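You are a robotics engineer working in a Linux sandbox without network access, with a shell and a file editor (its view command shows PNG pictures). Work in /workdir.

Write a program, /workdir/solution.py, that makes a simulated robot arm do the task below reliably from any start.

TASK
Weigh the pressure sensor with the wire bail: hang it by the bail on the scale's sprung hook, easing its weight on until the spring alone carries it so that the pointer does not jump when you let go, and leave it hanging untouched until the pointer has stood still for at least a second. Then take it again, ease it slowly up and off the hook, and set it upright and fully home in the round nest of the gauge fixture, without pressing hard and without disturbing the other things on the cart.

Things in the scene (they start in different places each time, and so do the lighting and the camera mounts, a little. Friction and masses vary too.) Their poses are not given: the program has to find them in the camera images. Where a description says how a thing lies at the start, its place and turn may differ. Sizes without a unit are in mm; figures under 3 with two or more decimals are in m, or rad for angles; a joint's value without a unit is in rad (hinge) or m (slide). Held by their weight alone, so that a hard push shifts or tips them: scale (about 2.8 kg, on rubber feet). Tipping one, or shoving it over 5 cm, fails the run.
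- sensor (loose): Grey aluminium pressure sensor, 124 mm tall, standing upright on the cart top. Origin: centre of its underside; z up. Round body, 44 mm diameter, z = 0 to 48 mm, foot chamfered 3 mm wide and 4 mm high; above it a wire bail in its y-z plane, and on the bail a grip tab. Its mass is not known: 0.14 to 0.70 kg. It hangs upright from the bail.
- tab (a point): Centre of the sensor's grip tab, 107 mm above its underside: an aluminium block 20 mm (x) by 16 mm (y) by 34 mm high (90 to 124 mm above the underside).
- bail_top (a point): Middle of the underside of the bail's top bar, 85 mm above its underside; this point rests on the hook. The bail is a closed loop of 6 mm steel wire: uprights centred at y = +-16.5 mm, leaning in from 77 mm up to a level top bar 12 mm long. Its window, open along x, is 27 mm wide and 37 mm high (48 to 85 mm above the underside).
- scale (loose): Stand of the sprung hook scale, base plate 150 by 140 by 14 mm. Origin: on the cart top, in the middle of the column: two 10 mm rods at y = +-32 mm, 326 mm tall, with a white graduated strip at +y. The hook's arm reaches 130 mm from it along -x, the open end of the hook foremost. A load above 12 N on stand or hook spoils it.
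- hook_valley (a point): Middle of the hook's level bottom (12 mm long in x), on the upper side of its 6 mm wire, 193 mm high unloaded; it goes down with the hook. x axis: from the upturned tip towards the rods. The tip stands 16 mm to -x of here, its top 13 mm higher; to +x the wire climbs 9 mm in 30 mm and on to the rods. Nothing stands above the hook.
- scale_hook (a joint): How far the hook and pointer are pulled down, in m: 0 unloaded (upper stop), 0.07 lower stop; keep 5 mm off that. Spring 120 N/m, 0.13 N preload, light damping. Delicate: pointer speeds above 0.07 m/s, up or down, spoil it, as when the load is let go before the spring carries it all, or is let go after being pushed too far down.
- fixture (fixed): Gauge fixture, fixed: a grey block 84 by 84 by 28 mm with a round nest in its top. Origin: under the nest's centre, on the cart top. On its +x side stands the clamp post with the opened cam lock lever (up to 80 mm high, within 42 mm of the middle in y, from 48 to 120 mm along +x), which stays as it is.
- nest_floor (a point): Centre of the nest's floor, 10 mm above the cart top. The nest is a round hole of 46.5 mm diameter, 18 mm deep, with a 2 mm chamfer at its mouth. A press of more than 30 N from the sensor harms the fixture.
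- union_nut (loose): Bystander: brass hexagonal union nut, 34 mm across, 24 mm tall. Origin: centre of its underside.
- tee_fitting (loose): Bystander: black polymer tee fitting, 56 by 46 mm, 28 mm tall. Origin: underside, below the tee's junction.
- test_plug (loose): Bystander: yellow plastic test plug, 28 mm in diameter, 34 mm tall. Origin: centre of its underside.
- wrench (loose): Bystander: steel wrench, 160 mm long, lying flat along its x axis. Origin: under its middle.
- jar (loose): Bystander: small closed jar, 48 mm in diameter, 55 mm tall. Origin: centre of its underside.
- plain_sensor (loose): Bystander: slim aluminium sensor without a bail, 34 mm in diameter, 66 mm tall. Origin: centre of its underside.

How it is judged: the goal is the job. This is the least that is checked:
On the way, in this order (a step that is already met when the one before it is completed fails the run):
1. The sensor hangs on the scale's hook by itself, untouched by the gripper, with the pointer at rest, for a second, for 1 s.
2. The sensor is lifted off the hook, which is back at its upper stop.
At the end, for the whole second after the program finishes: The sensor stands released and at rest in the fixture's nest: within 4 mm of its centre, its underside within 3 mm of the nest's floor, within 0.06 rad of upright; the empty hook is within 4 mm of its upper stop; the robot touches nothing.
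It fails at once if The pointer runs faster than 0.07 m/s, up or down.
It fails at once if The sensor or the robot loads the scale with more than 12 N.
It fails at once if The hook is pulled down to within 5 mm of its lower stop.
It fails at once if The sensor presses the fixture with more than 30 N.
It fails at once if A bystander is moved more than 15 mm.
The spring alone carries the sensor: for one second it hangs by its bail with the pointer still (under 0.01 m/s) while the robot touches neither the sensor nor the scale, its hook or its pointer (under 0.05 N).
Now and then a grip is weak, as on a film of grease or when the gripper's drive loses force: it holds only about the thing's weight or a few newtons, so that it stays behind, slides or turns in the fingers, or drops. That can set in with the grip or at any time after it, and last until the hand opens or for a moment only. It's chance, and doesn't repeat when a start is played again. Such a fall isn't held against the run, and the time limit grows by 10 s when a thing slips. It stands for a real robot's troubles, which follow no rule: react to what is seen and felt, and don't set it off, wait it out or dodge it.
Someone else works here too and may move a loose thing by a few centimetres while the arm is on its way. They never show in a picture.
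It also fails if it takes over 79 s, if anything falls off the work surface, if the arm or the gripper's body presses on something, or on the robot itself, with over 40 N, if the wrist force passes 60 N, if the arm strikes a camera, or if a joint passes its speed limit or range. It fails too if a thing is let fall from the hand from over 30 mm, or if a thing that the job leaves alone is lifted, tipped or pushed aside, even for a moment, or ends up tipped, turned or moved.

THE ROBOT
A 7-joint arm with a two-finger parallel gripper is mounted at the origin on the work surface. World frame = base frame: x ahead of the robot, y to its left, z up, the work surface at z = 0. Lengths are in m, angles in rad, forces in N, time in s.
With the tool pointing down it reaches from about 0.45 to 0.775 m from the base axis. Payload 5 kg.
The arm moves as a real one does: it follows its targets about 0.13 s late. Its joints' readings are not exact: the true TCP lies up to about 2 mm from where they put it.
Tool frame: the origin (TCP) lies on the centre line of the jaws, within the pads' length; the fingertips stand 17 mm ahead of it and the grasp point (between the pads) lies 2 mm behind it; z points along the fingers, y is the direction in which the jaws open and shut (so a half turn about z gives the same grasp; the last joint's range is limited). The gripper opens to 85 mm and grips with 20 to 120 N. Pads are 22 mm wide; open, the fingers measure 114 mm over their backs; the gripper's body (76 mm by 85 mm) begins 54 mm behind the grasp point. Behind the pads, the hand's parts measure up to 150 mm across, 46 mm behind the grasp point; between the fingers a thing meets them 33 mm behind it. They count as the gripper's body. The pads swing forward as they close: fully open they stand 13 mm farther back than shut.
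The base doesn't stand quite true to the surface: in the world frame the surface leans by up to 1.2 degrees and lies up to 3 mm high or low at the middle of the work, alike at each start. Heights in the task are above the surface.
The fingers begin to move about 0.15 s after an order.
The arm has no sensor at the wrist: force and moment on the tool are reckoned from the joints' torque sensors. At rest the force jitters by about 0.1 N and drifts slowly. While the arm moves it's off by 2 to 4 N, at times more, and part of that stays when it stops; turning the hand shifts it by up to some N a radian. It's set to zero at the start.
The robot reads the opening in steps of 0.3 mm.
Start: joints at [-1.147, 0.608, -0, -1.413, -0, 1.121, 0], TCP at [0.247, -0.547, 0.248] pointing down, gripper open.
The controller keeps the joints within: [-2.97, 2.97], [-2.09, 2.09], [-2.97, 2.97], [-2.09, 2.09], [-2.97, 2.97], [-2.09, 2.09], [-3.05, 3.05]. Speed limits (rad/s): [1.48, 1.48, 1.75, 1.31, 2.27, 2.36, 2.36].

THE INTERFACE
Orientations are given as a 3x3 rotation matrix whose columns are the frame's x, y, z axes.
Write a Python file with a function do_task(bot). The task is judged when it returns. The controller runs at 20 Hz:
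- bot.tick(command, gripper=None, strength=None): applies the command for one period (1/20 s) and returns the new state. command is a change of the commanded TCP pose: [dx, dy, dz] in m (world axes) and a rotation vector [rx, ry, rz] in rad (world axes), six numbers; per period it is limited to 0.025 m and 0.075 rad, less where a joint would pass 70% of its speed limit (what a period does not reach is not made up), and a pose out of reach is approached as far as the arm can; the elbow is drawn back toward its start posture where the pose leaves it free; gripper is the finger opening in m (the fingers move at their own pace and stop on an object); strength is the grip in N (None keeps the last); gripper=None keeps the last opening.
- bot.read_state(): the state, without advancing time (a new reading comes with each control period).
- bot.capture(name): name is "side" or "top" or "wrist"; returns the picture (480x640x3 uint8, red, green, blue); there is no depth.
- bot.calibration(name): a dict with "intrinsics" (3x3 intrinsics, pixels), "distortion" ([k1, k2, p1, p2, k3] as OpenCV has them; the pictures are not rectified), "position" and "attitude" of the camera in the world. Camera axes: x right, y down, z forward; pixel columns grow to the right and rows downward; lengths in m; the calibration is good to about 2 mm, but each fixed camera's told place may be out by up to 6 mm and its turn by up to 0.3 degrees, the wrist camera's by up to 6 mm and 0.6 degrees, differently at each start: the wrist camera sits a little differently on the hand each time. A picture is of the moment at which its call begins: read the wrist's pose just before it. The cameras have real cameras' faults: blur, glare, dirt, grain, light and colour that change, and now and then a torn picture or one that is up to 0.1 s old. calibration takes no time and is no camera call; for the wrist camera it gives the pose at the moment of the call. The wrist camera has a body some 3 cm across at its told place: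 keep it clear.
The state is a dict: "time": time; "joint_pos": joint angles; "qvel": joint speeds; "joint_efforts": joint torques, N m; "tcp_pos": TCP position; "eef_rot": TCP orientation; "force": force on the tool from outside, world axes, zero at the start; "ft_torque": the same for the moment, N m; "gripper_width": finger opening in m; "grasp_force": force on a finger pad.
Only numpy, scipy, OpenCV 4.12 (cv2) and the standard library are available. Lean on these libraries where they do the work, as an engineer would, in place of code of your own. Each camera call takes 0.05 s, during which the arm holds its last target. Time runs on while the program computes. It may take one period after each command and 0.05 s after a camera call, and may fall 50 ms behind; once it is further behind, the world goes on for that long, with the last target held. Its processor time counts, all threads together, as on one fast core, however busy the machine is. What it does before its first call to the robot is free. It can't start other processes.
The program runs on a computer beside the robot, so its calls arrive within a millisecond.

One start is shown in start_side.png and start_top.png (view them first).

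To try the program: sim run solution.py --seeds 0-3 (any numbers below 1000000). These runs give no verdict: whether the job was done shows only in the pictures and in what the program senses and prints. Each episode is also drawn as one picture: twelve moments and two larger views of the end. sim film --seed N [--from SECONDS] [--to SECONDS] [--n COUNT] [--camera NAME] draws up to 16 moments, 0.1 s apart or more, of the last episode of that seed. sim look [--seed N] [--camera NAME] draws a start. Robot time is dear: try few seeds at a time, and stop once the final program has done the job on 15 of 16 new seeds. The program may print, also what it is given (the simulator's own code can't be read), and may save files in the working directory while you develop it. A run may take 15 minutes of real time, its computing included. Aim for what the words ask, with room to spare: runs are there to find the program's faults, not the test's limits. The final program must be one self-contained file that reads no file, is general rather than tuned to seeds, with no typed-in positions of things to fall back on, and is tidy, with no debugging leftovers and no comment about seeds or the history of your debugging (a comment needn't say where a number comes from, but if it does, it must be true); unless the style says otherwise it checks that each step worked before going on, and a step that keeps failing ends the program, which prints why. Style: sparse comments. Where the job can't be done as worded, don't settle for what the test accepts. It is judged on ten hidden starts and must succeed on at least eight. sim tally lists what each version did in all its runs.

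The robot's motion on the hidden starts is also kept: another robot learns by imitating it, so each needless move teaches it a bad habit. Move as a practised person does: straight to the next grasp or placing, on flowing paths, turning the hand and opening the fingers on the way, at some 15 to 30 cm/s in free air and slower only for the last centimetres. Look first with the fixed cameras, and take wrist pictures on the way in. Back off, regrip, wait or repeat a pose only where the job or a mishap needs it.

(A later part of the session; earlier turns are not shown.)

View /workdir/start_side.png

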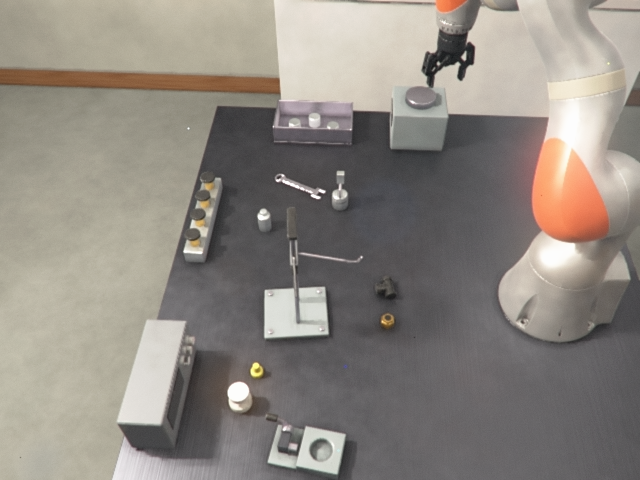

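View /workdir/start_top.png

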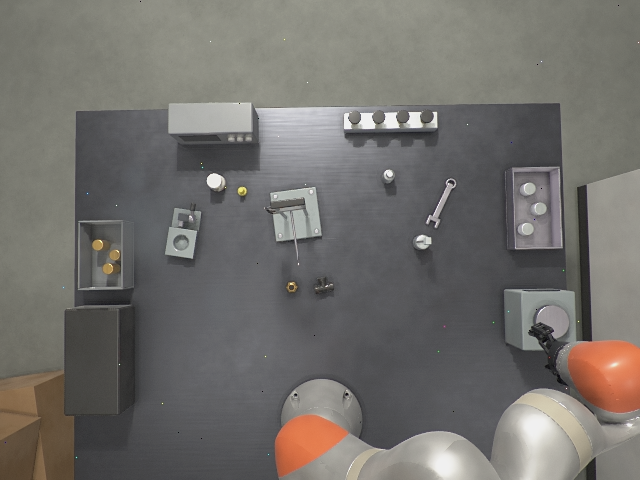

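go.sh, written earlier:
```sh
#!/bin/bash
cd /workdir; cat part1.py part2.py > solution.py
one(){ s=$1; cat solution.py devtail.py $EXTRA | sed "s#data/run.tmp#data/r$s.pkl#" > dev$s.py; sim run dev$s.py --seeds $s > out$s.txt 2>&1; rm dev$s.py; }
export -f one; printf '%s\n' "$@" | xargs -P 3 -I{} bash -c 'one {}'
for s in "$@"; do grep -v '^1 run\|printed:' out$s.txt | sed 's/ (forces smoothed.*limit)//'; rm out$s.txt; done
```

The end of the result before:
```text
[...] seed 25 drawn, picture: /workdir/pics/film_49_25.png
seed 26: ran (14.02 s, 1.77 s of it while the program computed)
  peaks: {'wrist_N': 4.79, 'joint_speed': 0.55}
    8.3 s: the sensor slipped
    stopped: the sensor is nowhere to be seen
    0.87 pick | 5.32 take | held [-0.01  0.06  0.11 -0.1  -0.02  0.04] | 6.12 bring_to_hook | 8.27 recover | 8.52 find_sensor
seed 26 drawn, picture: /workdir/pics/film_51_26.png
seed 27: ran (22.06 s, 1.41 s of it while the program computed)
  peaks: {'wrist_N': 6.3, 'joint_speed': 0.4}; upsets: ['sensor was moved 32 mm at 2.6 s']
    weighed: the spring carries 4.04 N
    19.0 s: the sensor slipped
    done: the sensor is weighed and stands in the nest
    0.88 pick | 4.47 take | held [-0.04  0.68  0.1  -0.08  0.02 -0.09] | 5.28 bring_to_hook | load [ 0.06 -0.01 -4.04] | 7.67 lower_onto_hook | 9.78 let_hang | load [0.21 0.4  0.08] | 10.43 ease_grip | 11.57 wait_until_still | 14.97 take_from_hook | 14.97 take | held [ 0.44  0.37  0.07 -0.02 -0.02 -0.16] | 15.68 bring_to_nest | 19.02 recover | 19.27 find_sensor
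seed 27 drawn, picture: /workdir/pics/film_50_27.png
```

```bash
cd /workdir; wc -l part1.py part2.py; cat part1.py
```

```bash
cd /workdir; cat part2.py; cat go.sh fault.py devtail.py
```

```text
  371 part1.py
  784 part2.py
 1155 total
"""Weigh the bailed pressure sensor on the hook scale, then seat it in the gauge fixture.

All poses are kept in the cart's frame (z = 0 on the cart top).
"""
from collections import deque

import cv2
import numpy as np
from scipy.spatial import ConvexHull
from scipy.spatial.transform import Rotation

cv2.setNumThreads(1)

MM = 0.001
DT = 0.05


def frame(xyz=(0, 0, 0), rotvec=(0, 0, 0)):
    T = np.eye(4)
    T[:3, :3] = Rotation.from_rotvec(rotvec).as_matrix()
    T[:3, 3] = xyz
    return T


def join(position, attitude):
    T = frame(position)
    T[:3, :3] = attitude
    return T


def standing(x, y, yaw, z=0.0):
    return frame((x, y, z), (0, 0, yaw))


def apply(T, points):
    return np.asarray(points) @ T[:3, :3].T + T[:3, 3]


def yaw_of(T):
    return np.arctan2(T[1, 0], T[0, 0])


def wrap(angle, period=2 * np.pi):
    return (angle + period / 2) % period - period / 2


inv = np.linalg.inv
norm = np.linalg.norm

# The cart top in the base frame, found by touching it with the fingertips.
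CART = frame((0, 0, 0.0050), (0.0006, 0.0066, 0))


# ---------------------------------------------------------------- shapes (mm)

def box(x, y, z):
    return np.array([(a, b, c) for a in x for b in y for c in z], float)


def ring(r, z, x=0, y=0, n=24):
    a = np.arange(n) * 2 * np.pi / n
    return np.c_[x + r * np.cos(a), y + r * np.sin(a), np.full(n, z)]


def rect(x, y, z):
    return np.array([(x[0], y[0], z), (x[1], y[0], z), (x[1], y[1], z), (x[0], y[1], z)], float)


def wire(points, r):
    parts = []
    for a, b in zip(points, points[1:]):
        turn = Rotation.align_vectors([np.subtract(b, a)], [(0, 0, 1)])[0]
        section = turn.apply(ring(r, 0, n=12))
        parts.append(np.r_[section + a, section + b])
    return parts


class Shape:
    """Edge model of a thing: convex solids, rounded wires, drawn loops and level outlines."""

    def __init__(self, solids, wires=(), loops=(), outlines=(), bands=(), step=3.0):
        self.parts = [v * MM for v in (*solids, *wires)]
        self.outlines = [o * MM for o in outlines]
        self.bands = np.array(bands) * MM
        rows, planes = [], []

        def add(a, b, n1, n2, sharp):
            length = norm(b - a)
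            n = max(1, round(length / step / MM))
            for u in (np.arange(n) + 0.5) / n:
                rows.append(np.r_[a + u * (b - a), (b - a) / length, n1, n2, sharp])

        for k, vertices in enumerate(self.parts):
            hull = ConvexHull(vertices)
            normals = hull.equations[:, :3]
            planes.append(np.unique(hull.equations.round(6), axis=0))
            axis = vertices[-1] - vertices[len(vertices) // 2 - 1]
            for i, j in ((i, j) for i, row in enumerate(hull.neighbors) for j in row if j > i):
                cos = normals[i] @ normals[j]
                a, b = vertices[np.intersect1d(hull.simplices[i], hull.simplices[j])]
                wire_end = k >= len(solids) and abs((b - a) @ axis) < 0.5 * axis @ axis
                if cos < 0.9999 and not wire_end:
                    add(a, b, normals[i], normals[j], cos < 0.8)
        for loop in loops:
            for a, b in zip(loop * MM, np.roll(loop * MM, 1, 0)):
                add(a, b, (0, 0, 1), (0, 0, 1), True)
        self.rows = np.array(rows)
        self.planes = np.vstack(planes)
        self.starts = np.cumsum([0] + [len(p) for p in planes[:-1]])

    def edges(self, eye):
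        """Points and tangents of the edges that can be seen from eye."""
        p, tangent, n1, n2, sharp = np.split(self.rows, [3, 6, 9, 12], 1)
        ray = eye - p
        a, b = (ray * n1).sum(1) > 0, (ray * n2).sum(1) > 0
        keep = np.where(sharp[:, 0] > 0, a | b, a ^ b)
        p, tangent, ray = p[keep], tangent[keep], ray[keep]
        height = p @ self.planes[:, :3].T + self.planes[:, 3] + 0.1 * MM
        slope = ray @ self.planes[:, :3].T + 1e-12
        cross = -height / slope
        enter = np.maximum.reduceat(np.where(slope < 0, cross, 0), self.starts, 1)
        leave = np.minimum.reduceat(np.where(slope > 0, cross, 1), self.starts, 1)
        seen = ~(np.maximum(enter, 0) < leave).any(1)
        return p[seen], tangent[seen]

    @staticmethod
    def templates(outline, yaws, cell):
        """Edge-direction pictures of a level outline for each yaw, and the cell of their common corner."""
        loops = np.rint([apply(standing(0, 0, yaw), outline)[:, :2] / cell for yaw in yaws]).astype(int)
        corner = loops.min((0, 1))
        pictures = np.zeros((len(yaws), *(np.ptp(loops, (0, 1))[::-1] + 1), 2), np.float32)
        sides = np.roll(outline, 1, 0) - outline
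        for picture, loop, yaw in zip(pictures, loops - corner, yaws):
            angles = 2 * (np.arctan2(sides[:, 1], sides[:, 0]) + yaw) + np.pi
            for a, b, angle in zip(loop, np.roll(loop, 1, 0), angles):
                cv2.line(picture, a, b, (np.cos(angle), np.sin(angle)))
            picture /= np.sqrt(picture.any(2).sum())
        return pictures, corner


BAIL = [(0, -16.5, 48), (0, -16.5, 77), (0, -6, 88), (0, 6, 88), (0, 16.5, 77), (0, 16.5, 48)]
ROUND_BODY = [np.r_[ring(19, 0), ring(22, 4), ring(22, 38)], np.r_[ring(19.5, 38), ring(19.5, 47)]]
BODY = Shape(ROUND_BODY, step=2.0)
SENSOR = Shape(
    ROUND_BODY + [box((-9.6, 9.6), (-7.6, 7.6), (90, 123.6))], wire(BAIL, 3),
    outlines=[ring(19.5, 47), rect((-9.6, 9.6), (-7.6, 7.6), 123.6)], bands=(47.5, 89, 123), step=2.0)

# The toppled sensor: origin under the tab, x from the foot towards the tab.
TOPPLED = Shape(
    [v[:, ::-1] * (1, 1, -1) + (-112, 0, 22) for v in ROUND_BODY] + [box((-22, 12), (-9, 9), (13, 31))],
    outlines=[rect((-111, -66), (-22, 22), 22), rect((-22, 12), (-10, 10), 29)], step=2.0)

HOOK = [(-146, 0, 203), (-136, 0, 190), (-124, 0, 190), (-94, 0, 199), (-8, 0, 225)]
PLATE, PLATE_OUTLINE = box((-70, 80), (-70, 70), (0, 14)), rect((-70, 80), (-70, 70), 14)
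SCALE = Shape(
    [PLATE, box((-9, 9), (-42, 42), (317, 329))],
    wire(HOOK, 3) + wire([(0, -32, 14), (0, -32, 326)], 5) + wire([(0, 32, 14), (0, 32, 326)], 5),
    outlines=[PLATE_OUTLINE], step=6.0)
# From close by, glints hide the wire's true edges; the plate gives the hook's place more exactly.
SCALE_FRONT = Shape([PLATE], outlines=[PLATE_OUTLINE, rect((-148, -100), (-2.5, 2.5), 194)], step=2.0)

FIXTURE = Shape(
    [box((-42, 42), (-42, 42), (0, 28)), box((42, 102), (-40, 40), (0, 8))],
    loops=[ring(24.5, 28, n=36)],
    outlines=[rect((-42, 42), (-42, 42), 28), ring(24.5, 28)], step=4.0)


class OpenPads:
    """Edges of the two pads as the wrist camera sees them with the hand fully open (tool frame)."""

    bands = ()
    LINES = [((11.8, 43.7, -2.5), (11.8, 47.8, -2.5), 10), ((11.8, 43.7, -36.2), (11.8, 47.8, -36.2), 10),
             ((11.8, 48.5, -3.5), (11.8, 48.5, -34), 14), ((11.8, 43, -4.5), (11.8, 43, -34), 20),
             ((6, 41.5, 0.2), (-6, 41.5, 0.2), 16), ((-9.1, 41.5, -3), (-9.1, 41.5, -20), 18)]

    def edges(self, eye):
        lines = [(np.linspace(a, b, n) * (1, side, 1) - (0, 0.5, 0)) * MM for a, b, n in self.LINES for side in (-1, 1)]
        tangents = np.vstack([np.gradient(line, axis=0) for line in lines])
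        return np.vstack(lines), tangents / norm(tangents, axis=1, keepdims=True)


def finger_parts(width):
    """Boxes round the pads and their links in the tool frame; the pads swing on 57 mm links."""
    half = width / MM / 2
    tip = 57 * np.sqrt(1 - (half / 57 - 0.105) ** 2) - 39.7
    parts = [box((-25, 25), (-45, 45), (-75, -55))]
    for side in (-1, 1):
        parts += [box((-9, 9.5), (side * (half + 2), side * (half + 8)), (tip - 38, tip - 1)),
                  box((-8, 8), (side * (half + 8), side * (half + 15)), (tip - 40, tip - 10)),
                  box((-14, 14), (side * (half + 3), side * 75), (tip - 65, tip - 38))]
    return [p * MM for p in parts]


# ---------------------------------------------------------------- vision

def direction_field(gray):
    """Edge directions as doubled-angle vectors, about unit length on a clear edge."""
    gx, gy = (cv2.Sobel(gray, cv2.CV_32F, *d, scale=1 / 8) for d in ((1, 0), (0, 1)))
    size = cv2.magnitude(gx, gy)
    floor = cv2.blur(size, (21, 21)) + 0.6
    scale = 1 / ((size + floor) * size + 1e-6)
    return cv2.merge([(gx * gx - gy * gy) * scale, 2 * gx * gy * scale])


def doubled(n):
    return np.c_[n[:, 0] ** 2 - n[:, 1] ** 2, 2 * n[:, 0] * n[:, 1]]


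def sample(picture, uv):
    uv = uv.astype(np.float32).reshape(len(uv), -1, 2)
    return cv2.remap(picture, uv, None, cv2.INTER_LINEAR)


class View:
    """One picture with the pose of its camera."""

    def __init__(self, rgb, calibration, pose):
        self.K, self.pose = calibration["intrinsics"], pose
        gray = np.asarray(rgb, np.float32).mean(2)
        if np.any(calibration["distortion"]):
            gray = cv2.undistort(gray, self.K, calibration["distortion"])
        self.gray = cv2.GaussianBlur(gray, (0, 0), 0.7)
        self.gradient = cv2.merge([cv2.Sobel(self.gray, cv2.CV_32F, *d, scale=1 / 8) for d in ((1, 0), (0, 1))])
        self.field = direction_field(self.gray)
        self.free = np.zeros(gray.shape, np.float32)
        self.free[4:-4, 4:-4] = 1

    def project(self, points):
        p = apply(inv(self.pose), points) @ self.K.T
        return p[:, :2] / np.maximum(p[:, 2:], 0.01)

    def hide(self, parts, T):
        for part in parts:
            outline = cv2.convexHull(np.rint(self.project(apply(T, part))).astype(np.int32))
            cv2.fillConvexPoly(self.free, outline, 0)
            cv2.polylines(self.free, [outline], True, 0, 7)

    def laid_flat(self, picture, corner, size, cell, z):
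        """The picture as laid on a grid in the level plane at height z."""
        grid = np.array([[cell, 0, corner[0]], [0, cell, corner[1]], [0, 0, z], [0, 0, 1]])
        return cv2.warpPerspective(picture, self.K @ inv(self.pose)[:3] @ grid, size,
                                   flags=cv2.INTER_LINEAR | cv2.WARP_INVERSE_MAP, borderMode=cv2.BORDER_REPLICATE)

    def plan(self, corner, size, cell, z):
        pixels = cell * self.K[0, 0] / (self.pose[2, 3] - z)
        gray = cv2.GaussianBlur(self.gray, (0, 0), pixels / 2) if pixels > 1.5 else self.gray
        gray, free = (self.laid_flat(picture, corner, size, cell, z) for picture in (gray, self.free))
        return direction_field(gray) * free[..., None]

    def matches(self, shape, centre, reach, yaws, cell, z):
        """Outline match for each yaw on a grid of places around centre."""
        n = np.ceil(np.broadcast_to(reach, 2) / cell).astype(int)
        total = np.zeros((len(yaws), 2 * n[1] + 1, 2 * n[0] + 1), np.float32)
        for outline in shape.outlines:
            round_one = len(outline) > 4
            pictures, corner = shape.templates(outline, yaws[:1] if round_one else yaws, cell)
            size = 2 * n + pictures.shape[2:0:-1]
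            plan = self.plan(centre + (corner - n) * cell, size, cell, z + outline[0, 2])
            total += np.array([cv2.matchTemplate(plan, picture, cv2.TM_CCORR) for picture in pictures])
        return total

    def trace(self, shape, T):
        p, tangent = shape.edges(apply(inv(T), self.pose[:3, 3]))
        uv = self.project(apply(T, p))
        along = self.project(apply(T, p + tangent * MM)) - uv
        normal = along[:, ::-1] * (1, -1) / (norm(along, axis=1, keepdims=True) + 1e-9)
        keep = sample(self.free, uv)[:, 0] > 0.99
        return p[keep], uv[keep], normal[keep]

    def support(self, shape, T):
        """How well the picture's edges bear out the pose, 0 to about 0.7."""
        p, uv, n = self.trace(shape, T)
        if len(uv) < 15:
            return 0.0
        field = sample(self.field, uv[:, None] + np.array([-0.7, 0, 0.7])[:, None] * n[:, None])
        agreement = (field * doubled(n)[:, None]).sum(2).max(1)
        band = np.digitize(p[:, 2], shape.bands)
        return float(np.mean([agreement[band == b].sum() / max((band == b).sum(), 8) for b in set(band)]))

    def scan(self, shape, T, moves):
        """Rough support for each of many small moves of the shape in its own frame."""
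        p, _, n = self.trace(shape, T)
        moved = np.einsum("kij,nj->kni", moves[:, :3, :3], p) + moves[:, None, :3, 3]
        uv = self.project(apply(T, moved.reshape(-1, 3))).reshape(len(moves), -1, 2)
        agreement = (sample(cv2.GaussianBlur(self.field, (0, 0), 1.4), uv) * doubled(n)).sum(2)
        band = np.digitize(p[:, 2], shape.bands)
        return agreement @ (1 / np.bincount(band)[band]) / len(set(band))

    def fit(self, shape, T, sigma, spreads=(3, 2, 1.3, 1), pivot=(0, 0, 0)):
        """Pull the shape's edges onto the picture's. sigma bounds the shift and turn in its own axes."""
        start, total = T, np.zeros(6)
        for spread in spreads:
            p, uv, n = self.trace(shape, T)
            if len(p) < 15:
                break
            offsets = np.linspace(-2.5, 2.5, 31) * spread
            g = sample(self.gradient, uv[:, None] + offsets[:, None] * n[:, None])
            across = abs((g * n[:, None]).sum(2))
            along = abs(g[..., 0] * n[:, 1:] - g[..., 1] * n[:, :1])
            strength = np.maximum(across - along, 0)
            peak = np.zeros_like(strength)
            peak[:, 1:-1] = (across[:, 1:-1] >= across[:, :-2]) & (across[:, 1:-1] >= across[:, 2:])
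            merit = peak * strength * np.exp(-0.5 * (offsets / (1.5 * spread)) ** 2)
            error, contrast = offsets[merit.argmax(1)], merit.max(1)
            weight = contrast / (contrast + 3.0) / 4
            moves = [np.broadcast_to(e, p.shape) for e in np.eye(3)] + [np.cross(e, p - pivot) for e in np.eye(3)]
            J = np.stack([((self.project(apply(T, p + 1e-4 * m)) - uv) * n).sum(1) for m in moves], 1) / 1e-4
            prior = 1 / np.square(sigma)
            step = np.zeros(6)
            for _ in range(4):
                w = weight / (1 + ((error - J @ step) / spread) ** 2)
                step = np.linalg.solve((J.T * w) @ J + np.diag(prior), (J.T * w) @ error - prior * total)
            total += step
            T = start @ frame(np.add(pivot, total[:3]), total[3:]) @ frame(np.negative(pivot))
        return T


FOUND, CLEAR = 0.26, 0.38
ON_CART = (0.02, 0.02, 1e-5, 1e-5, 1e-5, 0.3)


def peaks(score, centre, yaws, cell, count, apart):
    """The best separate places in a stack of match maps, as (x, y, yaw)."""
    top, found = score.max(0), []
    middle = np.array(top.shape[::-1]) // 2
    for _ in range(count):
        spot = cv2.minMaxLoc(top)[3]
        found.append((*(centre + (spot - middle) * cell), yaws[score[:, spot[1], spot[0]].argmax()]))
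        cv2.circle(top, spot, int(apart / cell), -9, -1)
    return found


def search(views, shape, yaws, centre, reach, cell, count, z=0.0):
    """Find a standing thing within reach of centre. Returns the support and the pose."""
    def fitted(x, y, yaw):
        spreads = (4, 2, 1) if len(views) == 1 else (2.2, 1.3, 0.9)
        fits = [v.fit(shape, standing(x, y, yaw, z), ON_CART, spreads) for v in views]
        place = np.mean([T[:2, 3] for T in fits], 0)
        yaw += np.mean([wrap(yaw_of(T) - yaw) for T in fits])
        return np.mean([v.support(shape, T) for v, T in zip(views, fits)]), standing(*place, yaw, z)

    centre = np.array(centre)
    maps = [v.matches(shape, centre, reach, yaws, cell, z) for v in views]
    if len(views) > 1:
        maps = [np.array([cv2.dilate(m, None) for m in stack]) for stack in maps]
    # The sensor's tab is small and nearly square, so its outline says little about the yaw.
    turns = np.array([0, 2, 1, 3]) * np.pi / 4 if shape is SENSOR else [0]
    found = []
    for x, y, yaw in peaks(sum(maps), centre, yaws, cell, count, 10 * cell):
        for k, turn in enumerate(turns):
            found.append(fitted(x, y, yaw + turn))
            if k % 2 and len(views) == 1 and best(found)[0] > CLEAR:
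                break
        if best(found)[0] > CLEAR:
            break
    return best(found)


def best(found):
    return max(found, key=lambda f: f[0])


def true_mount(view):
    """Correct the wrist camera's told pose on the hand by where it sees the open pads."""
    pads = OpenPads()
    span = np.arange(-7, 7.1, 0.7) * MM
    shifts = np.tile(np.eye(4), (len(span) ** 2 * len(span[::2]), 1, 1))
    shifts[:, :3, 3] = np.stack(np.meshgrid(span, span, span[::2]), -1).reshape(-1, 3)
    T = shifts[view.scan(pads, np.eye(4), shifts).argmax()]
    T = view.fit(pads, T, (0.003, 0.003, 0.003, 0.001, 0.001, 0.004), (2, 1.5, 1))
    return view.support(pads, T), inv(T) @ view.pose
```

```text


class Thing:
    """Running estimate of where a thing stands, from wrist pictures."""

    def __init__(self, shape, pose, key, turns, reach, needed, period=2 * np.pi):
        self.shape, self.key, self.turns = shape, np.array(key) * MM, np.array(turns)
        self.reach, self.needed, self.period = reach, needed, period
        self.reset(pose)

    def reset(self, pose):
        self.pose, self.fits, self.seen, self.sure = pose, deque([pose] * 2, 3), 0, False

    def point(self, T=None):
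        return apply(self.pose if T is None else T, self.key)

    def update(self, view):
        if len(view.trace(self.shape, self.pose)[0]) < self.needed:
            return
        T = view.fit(self.shape, self.fits[-1], ON_CART, (3, 2, 1.3, 1) if self.sure else (6, 3, 1.5, 1), self.key)
        support = view.support(self.shape, T)
        if support < (FOUND + 0.04 if self.sure else CLEAR) or self.seen < 2:
            wide = search([view], self.shape, yaw_of(self.pose) + self.turns, self.pose[:2, 3],
                          self.reach, 2 * MM, 2, self.pose[2, 3])
            support, T = best([(support, T), wide])
        jumped = norm(self.point(T) - self.point()) > 15 * MM
        if support < FOUND + 0.05 * jumped or len(view.trace(self.shape, T)[0]) < 0.7 * self.needed:
            self.sure = False
            return
        self.seen += 1
        self.fits.append(T)
        yaw = yaw_of(self.pose)
        rows = np.array([(*self.point(F), yaw + wrap(yaw_of(F) - yaw, self.period)) for F in self.fits])
        middle = np.median(rows, 0)
        self.pose = standing(*middle[:2], middle[3], middle[2]) @ frame(-self.key)
        agree = norm((rows - middle) * (1, 1, 1, 0.02), axis=1)[-self.seen:] < 2 * MM
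        self.sure = agree[-1] and agree.sum() > 1


# ---------------------------------------------------------------- arm

AXES = np.array([(0, 0, 1), (0, 1, 0), (0, 0, 1), (0, -1, 0), (0, 0, 1), (0, 1, 0), (0, 0, 1)], float)
LINKS = (0, 0.36, 0, 0.42, 0, 0.40, 0)
JOINT_SPEED = np.array([1.48, 1.48, 1.75, 1.31, 2.27, 2.36, 2.36])
# N m/rad, fitted to how far the servos give under known presses.
JOINT_STIFFNESS = np.array([12000, 14200, 10000, 7830, 2400, 1700, 600.0])
METRIC = np.array([1, 1, 1, 0.22])
FAST, ACCELERATION = 0.28, 0.6
PAD_STIFFNESS = 49700.0
GRIP = 50.0
TAB_WIDTH = 16 * MM


class Failure(Exception):
    pass


class Mishap(Exception):
    pass


def hand_frame(pose):
    return standing(pose[0], pose[1], pose[3], pose[2]) @ np.diag([1.0, -1, -1, 1])


def twist(a, b):
    return np.r_[b[:3, 3] - a[:3, 3], Rotation.from_matrix(b[:3, :3] @ a[:3, :3].T).as_rotvec()]


def reachable(pose):
    """Push a pose out of the dead zone round the base, where the elbow is fully bent."""
    least = np.sqrt(max(0.417 ** 2 - (pose[2] - 0.074) ** 2, 0.1))
    return np.r_[pose[:2] * max(1, least / norm(pose[:2])), pose[2:]]


class Arm:
    """Hand pointing down; a pose is (x, y, z, yaw)."""

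    def __init__(self, bot):
        self.bot = bot
        self.state = bot.read_state()
        self.opening = self.state["gripper_width"]
        self.speed, self.still_since = 0.0, 0.0
        self.errors = deque(maxlen=4)
        self.zero([self.tool()])

    def zero(self, readings):
        """Take the unloaded arm's readings at rest as its commanded pose."""
        offset = np.mean([twist(readings[0], T) for T in readings], 0)
        self.command = join(readings[0][:3, 3] + offset[:3], frame(rotvec=offset[3:])[:3, :3] @ readings[0][:3, :3])
        T = inv(CART) @ self.command
        self.pose = np.r_[T[:3, 3], yaw_of(T)]

    def tool(self):
        return join(self.state["tcp_pos"], self.state["eef_rot"])

    def hand(self):
        return inv(CART) @ self.tool()

    @property
    def time(self):
        return self.state["time"]

    def jacobian(self):
        R, p, columns = np.eye(3), np.zeros(3), []
        for link, axis, turn in zip(LINKS, AXES, Rotation.from_rotvec(AXES * self.state["joint_pos"][:, None]).as_matrix()):
            p, R = p + R[:, 2] * link, R @ turn
            columns.append((self.state["tcp_pos"] - p, R @ axis))
        levers, axes = np.transpose(columns, (1, 0, 2))
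        return np.c_[np.cross(axes, levers), axes].T

    def note(self, state):
        self.state = state
        self.errors.append(twist(self.command, self.tool()))

    def tick(self, pose=None):
        step = np.zeros(6)
        if pose is not None:
            # Staying under the controller's own limits keeps self.command exact.
            change = reachable(pose) - self.pose
            step = twist(self.command, CART @ hand_frame(self.pose + change))
            joints = abs(np.linalg.pinv(self.jacobian()) @ step) / (0.55 * JOINT_SPEED * DT)
            self.pose = self.pose + change / max(1, joints.max(), norm(step[:3]) / 0.023, norm(step[3:]) / 0.07)
            target = CART @ hand_frame(self.pose)
            step, self.command = twist(self.command, target), target
            self.still_since = self.time
        self.note(self.bot.tick(step, self.opening, GRIP))

    def capture(self, name):
        """Picture, calibration and the hand's pose at that moment."""
        self.state = self.bot.read_state()
        hand, calibration = self.hand(), self.bot.calibration(name)
        picture = self.bot.capture(name)
        self.note(self.bot.read_state())
        return picture, calibration, hand

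    def follow(self, route, look=None, feel=None, pace=lambda: 3):
        """Run along route(), a list of (pose, speed) that may shift on the way, rounding its corners.

        look is called every pace() periods, feel every period; feel ends the move by returning True.
        """
        start, leg, count, looked = self.pose, 0, 0, False
        self.speed = 0.0
        while True:
            stops = route()
            points = np.array([start] + [reachable(p) for p, _ in stops]) * METRIC
            speeds = np.array([v for _, v in stops])
            spans = np.diff(points, axis=0)
            lengths = norm(spans, axis=1) + 1e-9
            marks = np.r_[0, np.cumsum(lengths)]
            here = self.pose * METRIC
            shares = np.clip(((here - points[:-1]) * spans).sum(1) / lengths ** 2, 0, 1)
            gaps = norm(points[:-1] + shares[:, None] * spans - here, axis=1)
            leg = min(leg, len(stops) - 1)
            while leg + 1 < len(stops) and gaps[leg + 1] <= gaps[leg] + 1e-6:
                leg += 1
            done = marks[leg] + shares[leg] * lengths[leg]
            aim = min(done + 0.17 * self.speed + 2 * MM, marks[-1])
            towards = np.array([np.interp(aim, marks, c) for c in points.T]) - here
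            left = norm(towards) + marks[-1] - aim
            if left < 0.02 * MM:
                return False
            ahead = np.maximum(marks[leg:-1] - done - self.speed * DT, 0)
            limit = min(np.sqrt(speeds[leg:] ** 2 + 2 * ACCELERATION * ahead).min(), np.sqrt(1.4 * ACCELERATION * left))
            self.speed = np.clip(limit, self.speed - 2.5 * ACCELERATION * DT, self.speed + ACCELERATION * DT)
            count += 1
            due = bool(look) and count >= pace()
            # The periods on either side of a picture share the one it costs.
            stride = self.speed * DT * (1 + 0.5 * (due or looked))
            self.tick(self.pose + towards / METRIC * min(1, stride / (norm(towards) + 1e-9)))
            if feel and feel():
                return True
            if due:
                look()
                count = 0
            looked = due

    def move(self, *stops, **watch):
        return self.follow(lambda: stops, **watch)

    def shifted(self, dz):
        return self.pose + (0, 0, dz, 0)

    def settle(self, meanwhile=None):
        while self.time < self.still_since + 0.7:
            (meanwhile or self.tick)()

    def load(self, meanwhile=None):
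        """Outside force on the hand at rest, from the servos' give; this is steadier than the force reading."""
        self.settle(meanwhile)
        J = self.jacobian()
        return CART[:3, :3].T @ np.linalg.solve((J / JOINT_STIFFNESS) @ J.T, np.mean(self.errors, 0))[:3]

    def ease_grip(self):
        """Let the pads' force die away, so that any load left passes over gradually."""
        self.opening = max(self.opening, TAB_WIDTH - 4 / PAD_STIFFNESS)
        for _ in range(5):
            self.tick()
        force = min(self.state["grasp_force"], 8)
        slack = self.opening + force / PAD_STIFFNESS
        for share in (0.5, 0.28, 0.17, 0.11, 0.07, 0.04, 0.02, 0, -0.03, -0.1, -0.3, -1, -3):
            self.opening = slack - share * force / PAD_STIFFNESS
            self.tick()
            if self.state["grasp_force"] < 0.1:
                break

    def open(self, width):
        self.opening = width
        for _ in range(20):
            self.tick()
            if self.state["gripper_width"] > min(width - MM, TAB_WIDTH + 12 * MM):
                return
        raise Failure("the fingers do not open")

    def close(self):
        """Close on the tab, slowly for the last millimetres. Returns whether it is held."""
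        self.opening = min(self.opening, TAB_WIDTH + 5 * MM)
        for _ in range(30):
            self.tick()
            if self.state["gripper_width"] < TAB_WIDTH + 14 * MM:
                self.opening = max(self.opening - 1.2 * MM, TAB_WIDTH - 2 * MM)
            if self.state["grasp_force"] > 0.8 * GRIP or self.state["gripper_width"] < TAB_WIDTH - 1.6 * MM:
                break
        self.opening = TAB_WIDTH - 2 * MM
        return self.gripping() and self.state["gripper_width"] < TAB_WIDTH + 1.5 * MM

    def empty(self):
        return self.state["grasp_force"] < 0.25

    def gripping(self):
        return self.state["grasp_force"] > 0.4 * GRIP


# ---------------------------------------------------------------- the job

GRASP = np.array([0, 0, 110 * MM])
BAIL_TOP = np.array([0, 0, 85 * MM])
FOOT = np.zeros(3)
SPRING, PRELOAD = 120.0, 0.13
DEEPEST = 61 * MM
# The tab would rest against the hook's upturned tip if the bail sat in the very middle of the valley.
PAST_VALLEY = 3.5 * MM
THREAD_RISE = 22 * MM
STANDOFF = 48 * MM
HOOK_SPEED = 0.034
NEST_FLOOR, NEST_MOUTH, PLATE_TOP = 10 * MM, 28 * MM, 14 * MM
WORKSPACE = np.array([0.56, 0.0]), np.array([0.26, 0.5])
HALF_TURN = np.arange(8) * np.pi / 8
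FULL_TURN = np.arange(32) * np.pi / 16
SLIDES = np.arange(-9, 31) * MM
SLIPS = np.array([[frame(GRASP, (0, pitch, 0)) @ frame(-GRASP - (0, 0, slide)) for slide in SLIDES]
                  for pitch in (0, -0.04, 0.04, -0.08, 0.08, -0.14, 0.14, -0.2, 0.2)])
SCALE_TURNS = np.arange(-7, 8) * 0.11


class Job:
    def __init__(self, bot):
        self.arm = Arm(bot)
        self.held = None
        self.hanging = None
        self.slipped = self.weighed = self.doubtful = False
        self.weight = None
        self.survey()

    # ---- seeing

    def fixed_views(self):
        shots = [self.arm.capture(name) for name in ("top", "side")]
        return [View(picture, c, inv(CART) @ join(c["position"], c["attitude"])) for picture, c, _ in shots]

    def survey(self):
        arm, readings = self.arm, []
        for _ in range(3):
            shots = []
            for _ in range(2):
                shots.append(arm.capture("wrist"))
                readings.append(arm.tool())
            views = self.fixed_views()
            readings.append(arm.tool())
            _, told, hand = shots[0]
            mount = inv(CART @ hand) @ join(told["position"], told["attitude"])
            found = {"pads": true_mount(View(np.mean([s[0] for s in shots], 0), told, mount)),
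                     "sensor": search(views, SENSOR, HALF_TURN, *WORKSPACE, 3 * MM, 4),
                     "scale": search(views, SCALE, SCALE_TURNS, *WORKSPACE, 5 * MM, 2),
                     "fixture": search(views, FIXTURE, np.arange(-4, 5) * 0.17, *WORKSPACE, 4 * MM, 2)}
            missing = [name for name, (support, _) in found.items() if support < FOUND - 0.04]
            if not missing:
                break
        else:
            raise Failure("not found in the pictures: " + ", ".join(missing))
        for _ in range(2):
            arm.tick()
            readings.append(arm.tool())
        arm.zero(readings)
        self.overview, self.mount = views[0], found["pads"][1]
        self.sensor = Thing(SENSOR, found["sensor"][1], (0, 0, 107), HALF_TURN, 0.07, 230, np.pi)
        self.scale = Thing(SCALE_FRONT, found["scale"][1], (-130, 0, 193), np.arange(-3, 4) * 0.08, 0.07, 125)
        self.nest = Thing(FIXTURE, found["fixture"][1], (0, 0, 28), (0,), 0.024, 110)
        self.home = self.sensor.pose[:2, 3]

    def wrist_view(self):
        picture, calibration, hand = self.arm.capture("wrist")
        view = View(picture, calibration, hand @ self.mount)
        view.hide(finger_parts(self.arm.state["gripper_width"]), hand)
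        return view, hand

    def body_shift(self, view, hand):
        """How far the held sensor's body seems to lie from its noted place, as when it has turned."""
        T = view.fit(BODY, hand @ self.held, (0.005, 0.001, 1e-5, 1e-5, 1e-5, 1e-5), (4, 2.5, 1.5, 1))
        return (inv(hand @ self.held) @ T)[0, 3] if view.support(BODY, T) > 0.2 else 0.02

    def hold_as(self, T, view, hand):
        self.held, self.alarms = T, 0
        self.shift_at_rest = np.clip(self.body_shift(view, hand), -MM, MM)

    def track_held(self, view, hand):
        """Notice when the sensor slides along the pads or turns between them, and find its new place."""
        scores = view.scan(SENSOR, hand @ self.held, SLIPS[0])
        gain = scores.max() - scores[abs(SLIDES) < 3.5 * MM].max()
        turned = abs(self.body_shift(view, hand) - self.shift_at_rest) > 1.4 * MM
        self.alarms = self.alarms + 1 if turned or gain > 0.04 else 0
        if self.alarms < 2 and gain < 0.1:
            return
        self.slipped = True
        moves = SLIPS.reshape(-1, 4, 4)
        guess = hand @ self.held @ moves[view.scan(SENSOR, hand @ self.held, moves).argmax()]
        T = view.fit(SENSOR, guess, (0.0002, 0.0004, 0.001, 0.003, 0.02, 0.004), (2, 1.3, 1), GRASP)
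        if view.support(SENSOR, T) > 0.22:
            self.hold_as(inv(hand) @ T, view, hand)

    def look(self, thing=None):
        """One wrist picture, for the held sensor and for the thing the hand is heading for."""
        view, hand = self.wrist_view()
        if self.held is not None:
            self.track_held(view, hand)
            view.hide(SENSOR.parts, hand @ self.held)
        if thing:
            thing.update(view)

    def confirm(self, thing):
        for _ in range(6):
            if not thing.sure:
                self.look(thing)
        return thing.sure

    def check_grip(self):
        if self.slipped or not self.arm.gripping():
            raise Mishap("the sensor slipped")

    def carry(self, route, thing):
        def pace():
            near = norm(thing.point()[:2] - self.arm.pose[:2]) < 0.2
            return 2 if self.arm.speed < 0.04 else 3 if self.arm.speed < 0.2 or near else 5
< truncated lines 354-535 >
...upport(SENSOR, T) > 0.2:
            return T, view.project(apply(T, BAIL_TOP)[None])[0, 1]

    def wait_until_still(self):
        arm, track = self.arm, []
        begun = arm.time
        while arm.time < begun + 10:
            seen = self.see_hanging()
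            arm.tick()
            if not seen or arm.state["grasp_force"] > 0.03:
                if arm.time > begun + 1.5 and not track:
                    raise Mishap("the sensor is not seen hanging free on the hook")
                continue
            track.append((arm.time, seen[1]))
            times, rows = np.transpose(track)
            seconds = [rows[np.floor(arm.time - times) == k] for k in (0, 1)]
            # The allowance grows so that grainy pictures do not pass for a moving pointer for ever.
            allowance = 0.35 + 0.1 * max(0, arm.time - begun - 3)
            if arm.time > begun + 2 and all(len(r) > 4 and r.std() < allowance for r in seconds):
                self.hanging, self.weighed, self.track = seen[0], True, track
                print(f"weighed: the spring carries {self.weight:.2f} N")
                return
        raise Failure("the pointer does not come to rest")

    def take_from_hook(self):
        """Grip the hanging sensor. Returns the stops that ease it up and off the hook."""
        arm = self.arm
        grasp = np.r_[apply(self.hanging, GRASP), arm.pose[3]]
        if norm(grasp - arm.pose) > 5 * MM:
            arm.move((grasp, 0.06))
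        self.take(self.hanging, 0.012)
        self.hanging = None
        clear = arm.shifted(self.sag + THREAD_RISE)
        return [(arm.shifted(self.sag + 5 * MM), HOOK_SPEED), (clear, 0.055),
                (clear - np.r_[self.scale.pose[:3, 0] * STANDOFF, 0], 0.12)]

    def bring_to_nest(self, lead):
        nest = self.nest
        start = lead[-1][0]
        yaw = yaw_of(self.scale.pose)
        goal = np.r_[nest.point(), yaw]
        if abs(self.from_hook(start)[1]) < 0.03:
            side = np.sign(self.from_hook(goal)[1])
            lead = lead + [(start + np.r_[self.scale.pose[:3, 1] * side * 0.05, 0], 0.2)]
        else:
            lead = lead + self.round_scale(start, goal, 0.09, 0.21)
        nest.reset(nest.pose)

        def route():
            return lead + [(self.placing(FOOT, nest.point() + (0, 0, height), yaw), speed)
                           for height, speed in ((0.075, FAST), (0.03, 0.15), (0.01, 0.07))]

        self.carry(route, nest)
        if not self.confirm(nest):
            raise Failure("the wrist camera cannot make out the nest")

    def set_down(self, place):
        """Lower the sensor's foot onto place until it is felt, and let go."""
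        arm = self.arm
        down = self.placing(FOOT, place, arm.pose[3])
        doubt = (10 if self.slipped else 5) * MM
        forces = deque([arm.state["force"][2]] * 3, 8)

        def touched():
            if arm.pose[2] < down[2] + 0.016:
                # A light grip lets the tab slide before the foot can press hard.
                arm.opening = max(arm.opening, TAB_WIDTH - (2 + (self.weight or 7)) / PAD_STIFFNESS)
            forces.append(arm.state["force"][2])
            return forces[-1] > np.median(forces) + 3.5 or arm.empty()

        stops = [(down + (0, 0, height, 0), speed)
                 for height, speed in ((0.023, 0.05), (doubt, 0.03), (-doubt, 0.006))]
        arm.move(*[stop for stop in stops if stop[0][2] < arm.pose[2]], feel=touched)
        arm.tick(np.r_[arm.pose[:2], arm.hand()[2, 3] + 0.05 * MM, arm.pose[3]])
        short = arm.pose[2] - down[2]
        self.held = None
        for _ in range(4):
            arm.opening = min(arm.opening + 0.06 * MM, TAB_WIDTH + MM)
            arm.tick()
        arm.open(40 * MM)
        if abs(short) > doubt + MM:
            raise Mishap(f"the sensor came to rest {short / MM:.0f} mm above its place")
        self.sensor.reset(standing(*place[:2], arm.pose[3], place[2]))

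    def nest_floor(self):
        return self.nest.point() - (0, 0, NEST_MOUTH - NEST_FLOOR)

    def in_nest(self):
        return norm(self.sensor.pose[:3, 3] - self.nest_floor()) < 4 * MM

    def leave_nest(self):
        """Lift the hand clear, checking on the way that the sensor stands home."""
        home, verdicts = standing(*self.nest_floor()[:2], yaw_of(self.sensor.pose), NEST_FLOOR), []

        def inspect():
            view, _ = self.wrist_view()
            T = view.fit(SENSOR, home, (0.002, 0.002, 0.001, 0.03, 0.03, 0.2), (4, 2, 1))
            verdicts.append(view.support(SENSOR, T) > 0.2 and norm((T - home)[:3, 3]) < 4 * MM and norm(T[:2, 2]) < 0.05)

        inspect()
        self.arm.move((self.arm.shifted(max(0, 0.17 - self.arm.pose[2])), 0.15), look=inspect)
        if np.mean(verdicts) < 0.3:
            raise Mishap("the sensor is not seen fully home in the nest")

    # ---- mishaps

    def floor_under(self, pose):
        x, y, _ = apply(inv(self.nest.pose), pose[:3, 3])
        if max(abs(x), abs(y)) < 0.045:
            return NEST_FLOOR if np.hypot(x, y) < 6 * MM else NEST_MOUTH
        x, y, _ = apply(inv(self.scale.pose), pose[:3, 3])
        return PLATE_TOP if max(abs(x), abs(y)) < 0.075 else 0.0

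    def spot_below(self):
        """Look for the sensor standing under the hand."""
        view, here = self.wrist_view()[0], self.arm.pose[:2]
        landings = [(here, 0.14, 0.0), (self.scale.pose[:2, 3], 0.08, PLATE_TOP),
                    (self.nest.pose[:2, 3], 0.04, NEST_MOUTH), (self.nest.pose[:2, 3], 0.002, NEST_FLOOR)]
        found = [search([view], SENSOR, HALF_TURN, centre, reach, 2 * MM, 2, z)
                 for centre, reach, z in landings if norm(centre - here) < reach + 0.1]
        found = [(support, T) for support, T in found if support > FOUND + 0.05
                 and abs(self.floor_under(T) - T[2, 3]) < MM and len(view.trace(SENSOR, T)[0]) > 150]
        if found:
            self.sensor.reset(best(found)[1])
        return bool(found)

    def find_sensor(self):
        """Find the sensor wherever it has landed, from farther off if need be, and stand it up if it lies."""
        arm = self.arm
        arm.settle()
        if self.spot_below():
            return
        arm.move((np.r_[arm.pose[:2], 0.3, arm.pose[3]], 0.2))
        arm.settle()
        if self.spot_below():
            return
        support, pose = search(self.wrist_view()[:1], TOPPLED, FULL_TURN, arm.pose[:2], 0.18, 3 * MM, 3)
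        if support < CLEAR:
            arm.move((np.r_[arm.pose[:2] * 0.33 / norm(arm.pose[:2]), 0.4, arm.pose[3]], 0.2))
            views = self.fixed_views()
            support, pose = search(views, SENSOR, HALF_TURN, *WORKSPACE, 3 * MM, 4)
            if support > FOUND + 0.05:
                return self.sensor.reset(pose)
            support, pose = search(views, TOPPLED, FULL_TURN, *WORKSPACE, 4 * MM, 4)
            if support < CLEAR:
                raise Failure("the sensor is nowhere to be seen")
        self.stand_up(Thing(TOPPLED, pose, (0, 0, 22), (-0.2, 0, 0.2), 0.04, 120))
        raise Mishap("the sensor had toppled")

    def stand_up(self, lying):
        """Swing the toppled sensor up over the rim of its foot, the tab turning in a light grip."""
        arm = self.arm
        yaw = wrap(yaw_of(lying.pose), np.pi)

        def on_arc(angle, lift=0.0):
            tab = apply(lying.pose, (0.112 * np.cos(angle) - 0.110, 0, 0.112 * np.sin(angle) + 0.006 + lift))
            return np.r_[tab, yaw + wrap(yaw_of(lying.pose) - yaw, np.pi)]

        angles = np.linspace(0.19, 1.72, 14)
        if any(self.scale_gap(p[:3]) < 0.08 or norm(reachable(p) - p) > 2 * MM for p in map(on_arc, angles)):
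            raise Failure("the sensor has toppled where the hand cannot reach it")
        arm.follow(lambda: [(on_arc(angles[0], 0.15), 0.2), (on_arc(angles[0], 0.06), 0.1)], lambda: self.look(lying))
        if not self.confirm(lying):
            raise Failure("the toppled sensor does not lie still in view")
        arm.move((on_arc(angles[0], 0.06), 0.06), (on_arc(angles[0]), 0.06))
        arm.close()
        arm.opening = (16 if arm.state["gripper_width"] < 18 * MM else 20) * MM - 2.5 / PAD_STIFFNESS
        for _ in range(4):
            arm.tick()
        arm.move(*[(on_arc(angle), 0.07) for angle in angles])
        arm.open(45 * MM)

    def put_aside(self):
        """Stand the slipping sensor in the nearest safe place. Returns whether it got there."""
        arm = self.arm
        foot = apply(arm.hand() @ self.held, FOOT)
        place = np.r_[foot[:2], self.sensor.pose[2, 3]]
        if norm(foot[:2] - self.nest.point()[:2]) < 0.03 and self.weighed and self.confirm(self.nest):
            place = self.nest_floor()
        elif norm(foot[:2] - self.sensor.pose[:2, 3]) > 0.015:
            place = np.r_[self.free_spot(), 0]
        over = self.placing(FOOT, place + (0, 0, 0.03), arm.pose[3])
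        over[2] = min(over[2], arm.pose[2])
        arm.move((np.r_[over[:2], arm.pose[2:]], 0.2), (over, 0.2), look=self.look, feel=arm.empty)
        if arm.empty() or apply(arm.hand() @ self.held, FOOT)[2] < place[2] + 2 * MM:
            return False
        self.set_down(place)
        return True

    def recover(self):
        """Get the sensor safely out of the hand, hanging or standing, and find out where it is."""
        arm = self.arm
        offset = self.from_hook(arm.pose)
        threaded = self.weight and offset[0] > -0.02 and abs(offset[1]) < 0.015 and offset[2] > -0.05
        if self.held is not None and not arm.empty():
            self.look()
            if threaded:
                self.lower_onto_hook()
                return self.let_hang()
            if self.put_aside():
                return
        self.held = None
        arm.open(45 * MM)
        if threaded:
            self.hanging = standing(0, 0, yaw_of(self.scale.pose)) @ frame(-BAIL_TOP)
            self.hanging[:3, 3] += self.hook_point(0, -self.sag)
            if any(self.see_hanging() for _ in range(3)):
                return
        self.hanging = None
        self.find_sensor()

    def attempt(self):
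        """Go on with the job from wherever the sensor hangs or stands."""
        if not self.weighed:
            if self.hanging is None:
                self.pick()
                self.bring_to_hook()
                self.lower_onto_hook()
                self.let_hang()
            self.wait_until_still()
        if self.hanging is not None:
            self.bring_to_nest(self.take_from_hook())
            self.set_down(self.nest_floor())
        elif self.doubtful or not self.in_nest():
            self.pick()
            self.bring_to_nest([self.lift_stop()])
            self.set_down(self.nest_floor())
        self.doubtful = True
        self.leave_nest()

    def run(self):
        step = self.attempt
        for _ in range(12):
            try:
                step()
                if step == self.attempt:
                    return
                step = self.attempt
            except Mishap as mishap:
                print(f"{self.arm.time:.1f} s: {mishap}")
                step = self.recover
        raise Failure("too many mishaps")


def do_task(bot):
    try:
        Job(bot).run()
        print("done: the sensor is weighed and stands in the nest")
    except Failure as reason:
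        print("stopped:", reason)
#!/bin/bash
cd /workdir; cat part1.py part2.py > solution.py
one(){ s=$1; cat solution.py devtail.py $EXTRA | sed "s#data/run.tmp#data/r$s.pkl#" > dev$s.py; sim run dev$s.py --seeds $s > out$s.txt 2>&1; rm dev$s.py; }
export -f one; printf '%s\n' "$@" | xargs -P 3 -I{} bash -c 'one {}'
for s in "$@"; do grep -v '^1 run\|printed:' out$s.txt | sed 's/ (forces smoothed.*limit)//'; rm out$s.txt; done

_F=dict(zip(range(20,40),[('bring_to_hook',0,.6,99),('bring_to_hook',1.3,-200,.5),('bring_to_nest',0,.8,99),('bring_to_nest',2.6,-200,.5),('bring_to_hook',1.0,.3,.05),('bring_to_hook',.35,.5,99),('bring_to_hook',1.9,-200,.5),('bring_to_nest',3.1,-200,.5)]))
_f=_F[int(''.join(c for c in _os.path.basename('data/run.tmp') if c.isdigit()))];_st={'over':False}
_t0=_Bot.tick
def _lie(r):
    if _st.get('on') and r['gripper_width']<.0165 and r['grasp_force']>.05:r=dict(r,grasp_force=49.)
    return r
def _tick(s,c,g=None,st=None):
    t=[float(e.split()[0]) for e in _EV if e.endswith(_f[0])];now=s.b.read_state()['time']
    _st['on']=bool(t) and not _st['over'] and now>=t[0]+_f[1]
    if _st['on']:
        _st.setdefault('t',now)
        if g>.0165 or now>_st['t']+_f[3]+.3:_st['over']=True
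        elif now<=_st['t']+_f[3]:g=max(g,.016-_f[2]/49700)
    return _lie(_t0(s,c,g,st))
_Bot.tick=_tick
_Bot.read_state=lambda s:_lie(s.b.read_state())


import pickle as _pk, time as _tm, os as _os, traceback as _tb
_LOG=[];_PICS=[];_EV=[];_J=[]
class _Bot:
    def __init__(s,b):s.b=b
    def __getattr__(s,k):return getattr(s.b,k)
    def tick(s,c,g=None,st=None):
        r=s.b.tick(c,g,st);_LOG.append(dict(r,g=g,cmd=_J[0].arm.command[:3,3].copy(),pose=_J[0].arm.pose.copy()));return r
    def capture(s,n):
        st=s.b.read_state();c=s.b.calibration(n);im=s.b.capture(n);_PICS.append(dict(name=n,st=st,c=c,im=im));return im
def _wrap(cls,name,after=None,show=True):
    f=getattr(cls,name)
    def g(s,*a,**k):
        if show:_EV.append('%.2f %s'%(_J[0].arm.time,name))
        r=f(s,*a,**k)
        if after:after(s,r,*a)
        return r
    setattr(cls,name,g)
def _fmt(x):return np.array2string(np.array(x,float),precision=2,suppress_small=True)
def _held(T):return _fmt(np.r_[apply(T,GRASP)*1e3,np.degrees(Rotation.from_matrix(np.diag([1,-1,-1.])@T[:3,:3]).as_rotvec())])
for _n in [n for n in vars(Job) if n in ('pick','bring_to_hook','lower_onto_hook','let_hang','wait_until_still','take_from_hook','set_down','bring_to_nest','seat','recover','put_down','find_sensor','release_in_nest','stand_up')]:_wrap(Job,_n)
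_wrap(Job,'take',lambda s,r,*a:_EV.append('held '+_held(s.held)))
_wrap(Arm,'load',lambda s,r,*a:_EV.append('load '+_fmt(r)),False)
_wrap(Arm,'ease_grip')
_wrap(Job,'set_down',lambda s,r,pl:_EV.append('foot %.1f'%((s.arm.pose[2]-.11-pl[2])*1e3)),False)
_wrap(Job,'body_shift',lambda s,r,*a:_PICS[-1].update(hs=r*1e3,hT=s.held),False)
_wrap(Job,'wrist_view',lambda s,r:_PICS[-1].update(pose=r[0].pose,hand=r[1]),False)
_wrap(Thing,'update',lambda s,r,v:_PICS[-1].update(thing=[k for k,x in globals().items() if x is s.shape][0],T=s.pose,fit=s.fits[-1],sure=s.sure,key=s.key),False)
_init=Job.__init__
def _i(s,b):_J.append(s);_init(s,b)
Job.__init__=_i
_do=do_task
def do_task(bot):
    try:_do(_Bot(bot))
    except Exception:print(_tb.format_exc()[-700:])
    finally:
        print(' | '.join(_EV))
        for p in _PICS:p['im']=cv2.imencode('.jpg',np.asarray(p['im']).mean(2).round().astype(np.uint8),[1,95])[1]
        _pk.dump((_LOG,_PICS,_EV,{k:v for k,v in vars(_J[0]).items() if k in('track','mount','weight')}),open('data/run.tmp','wb'))
```

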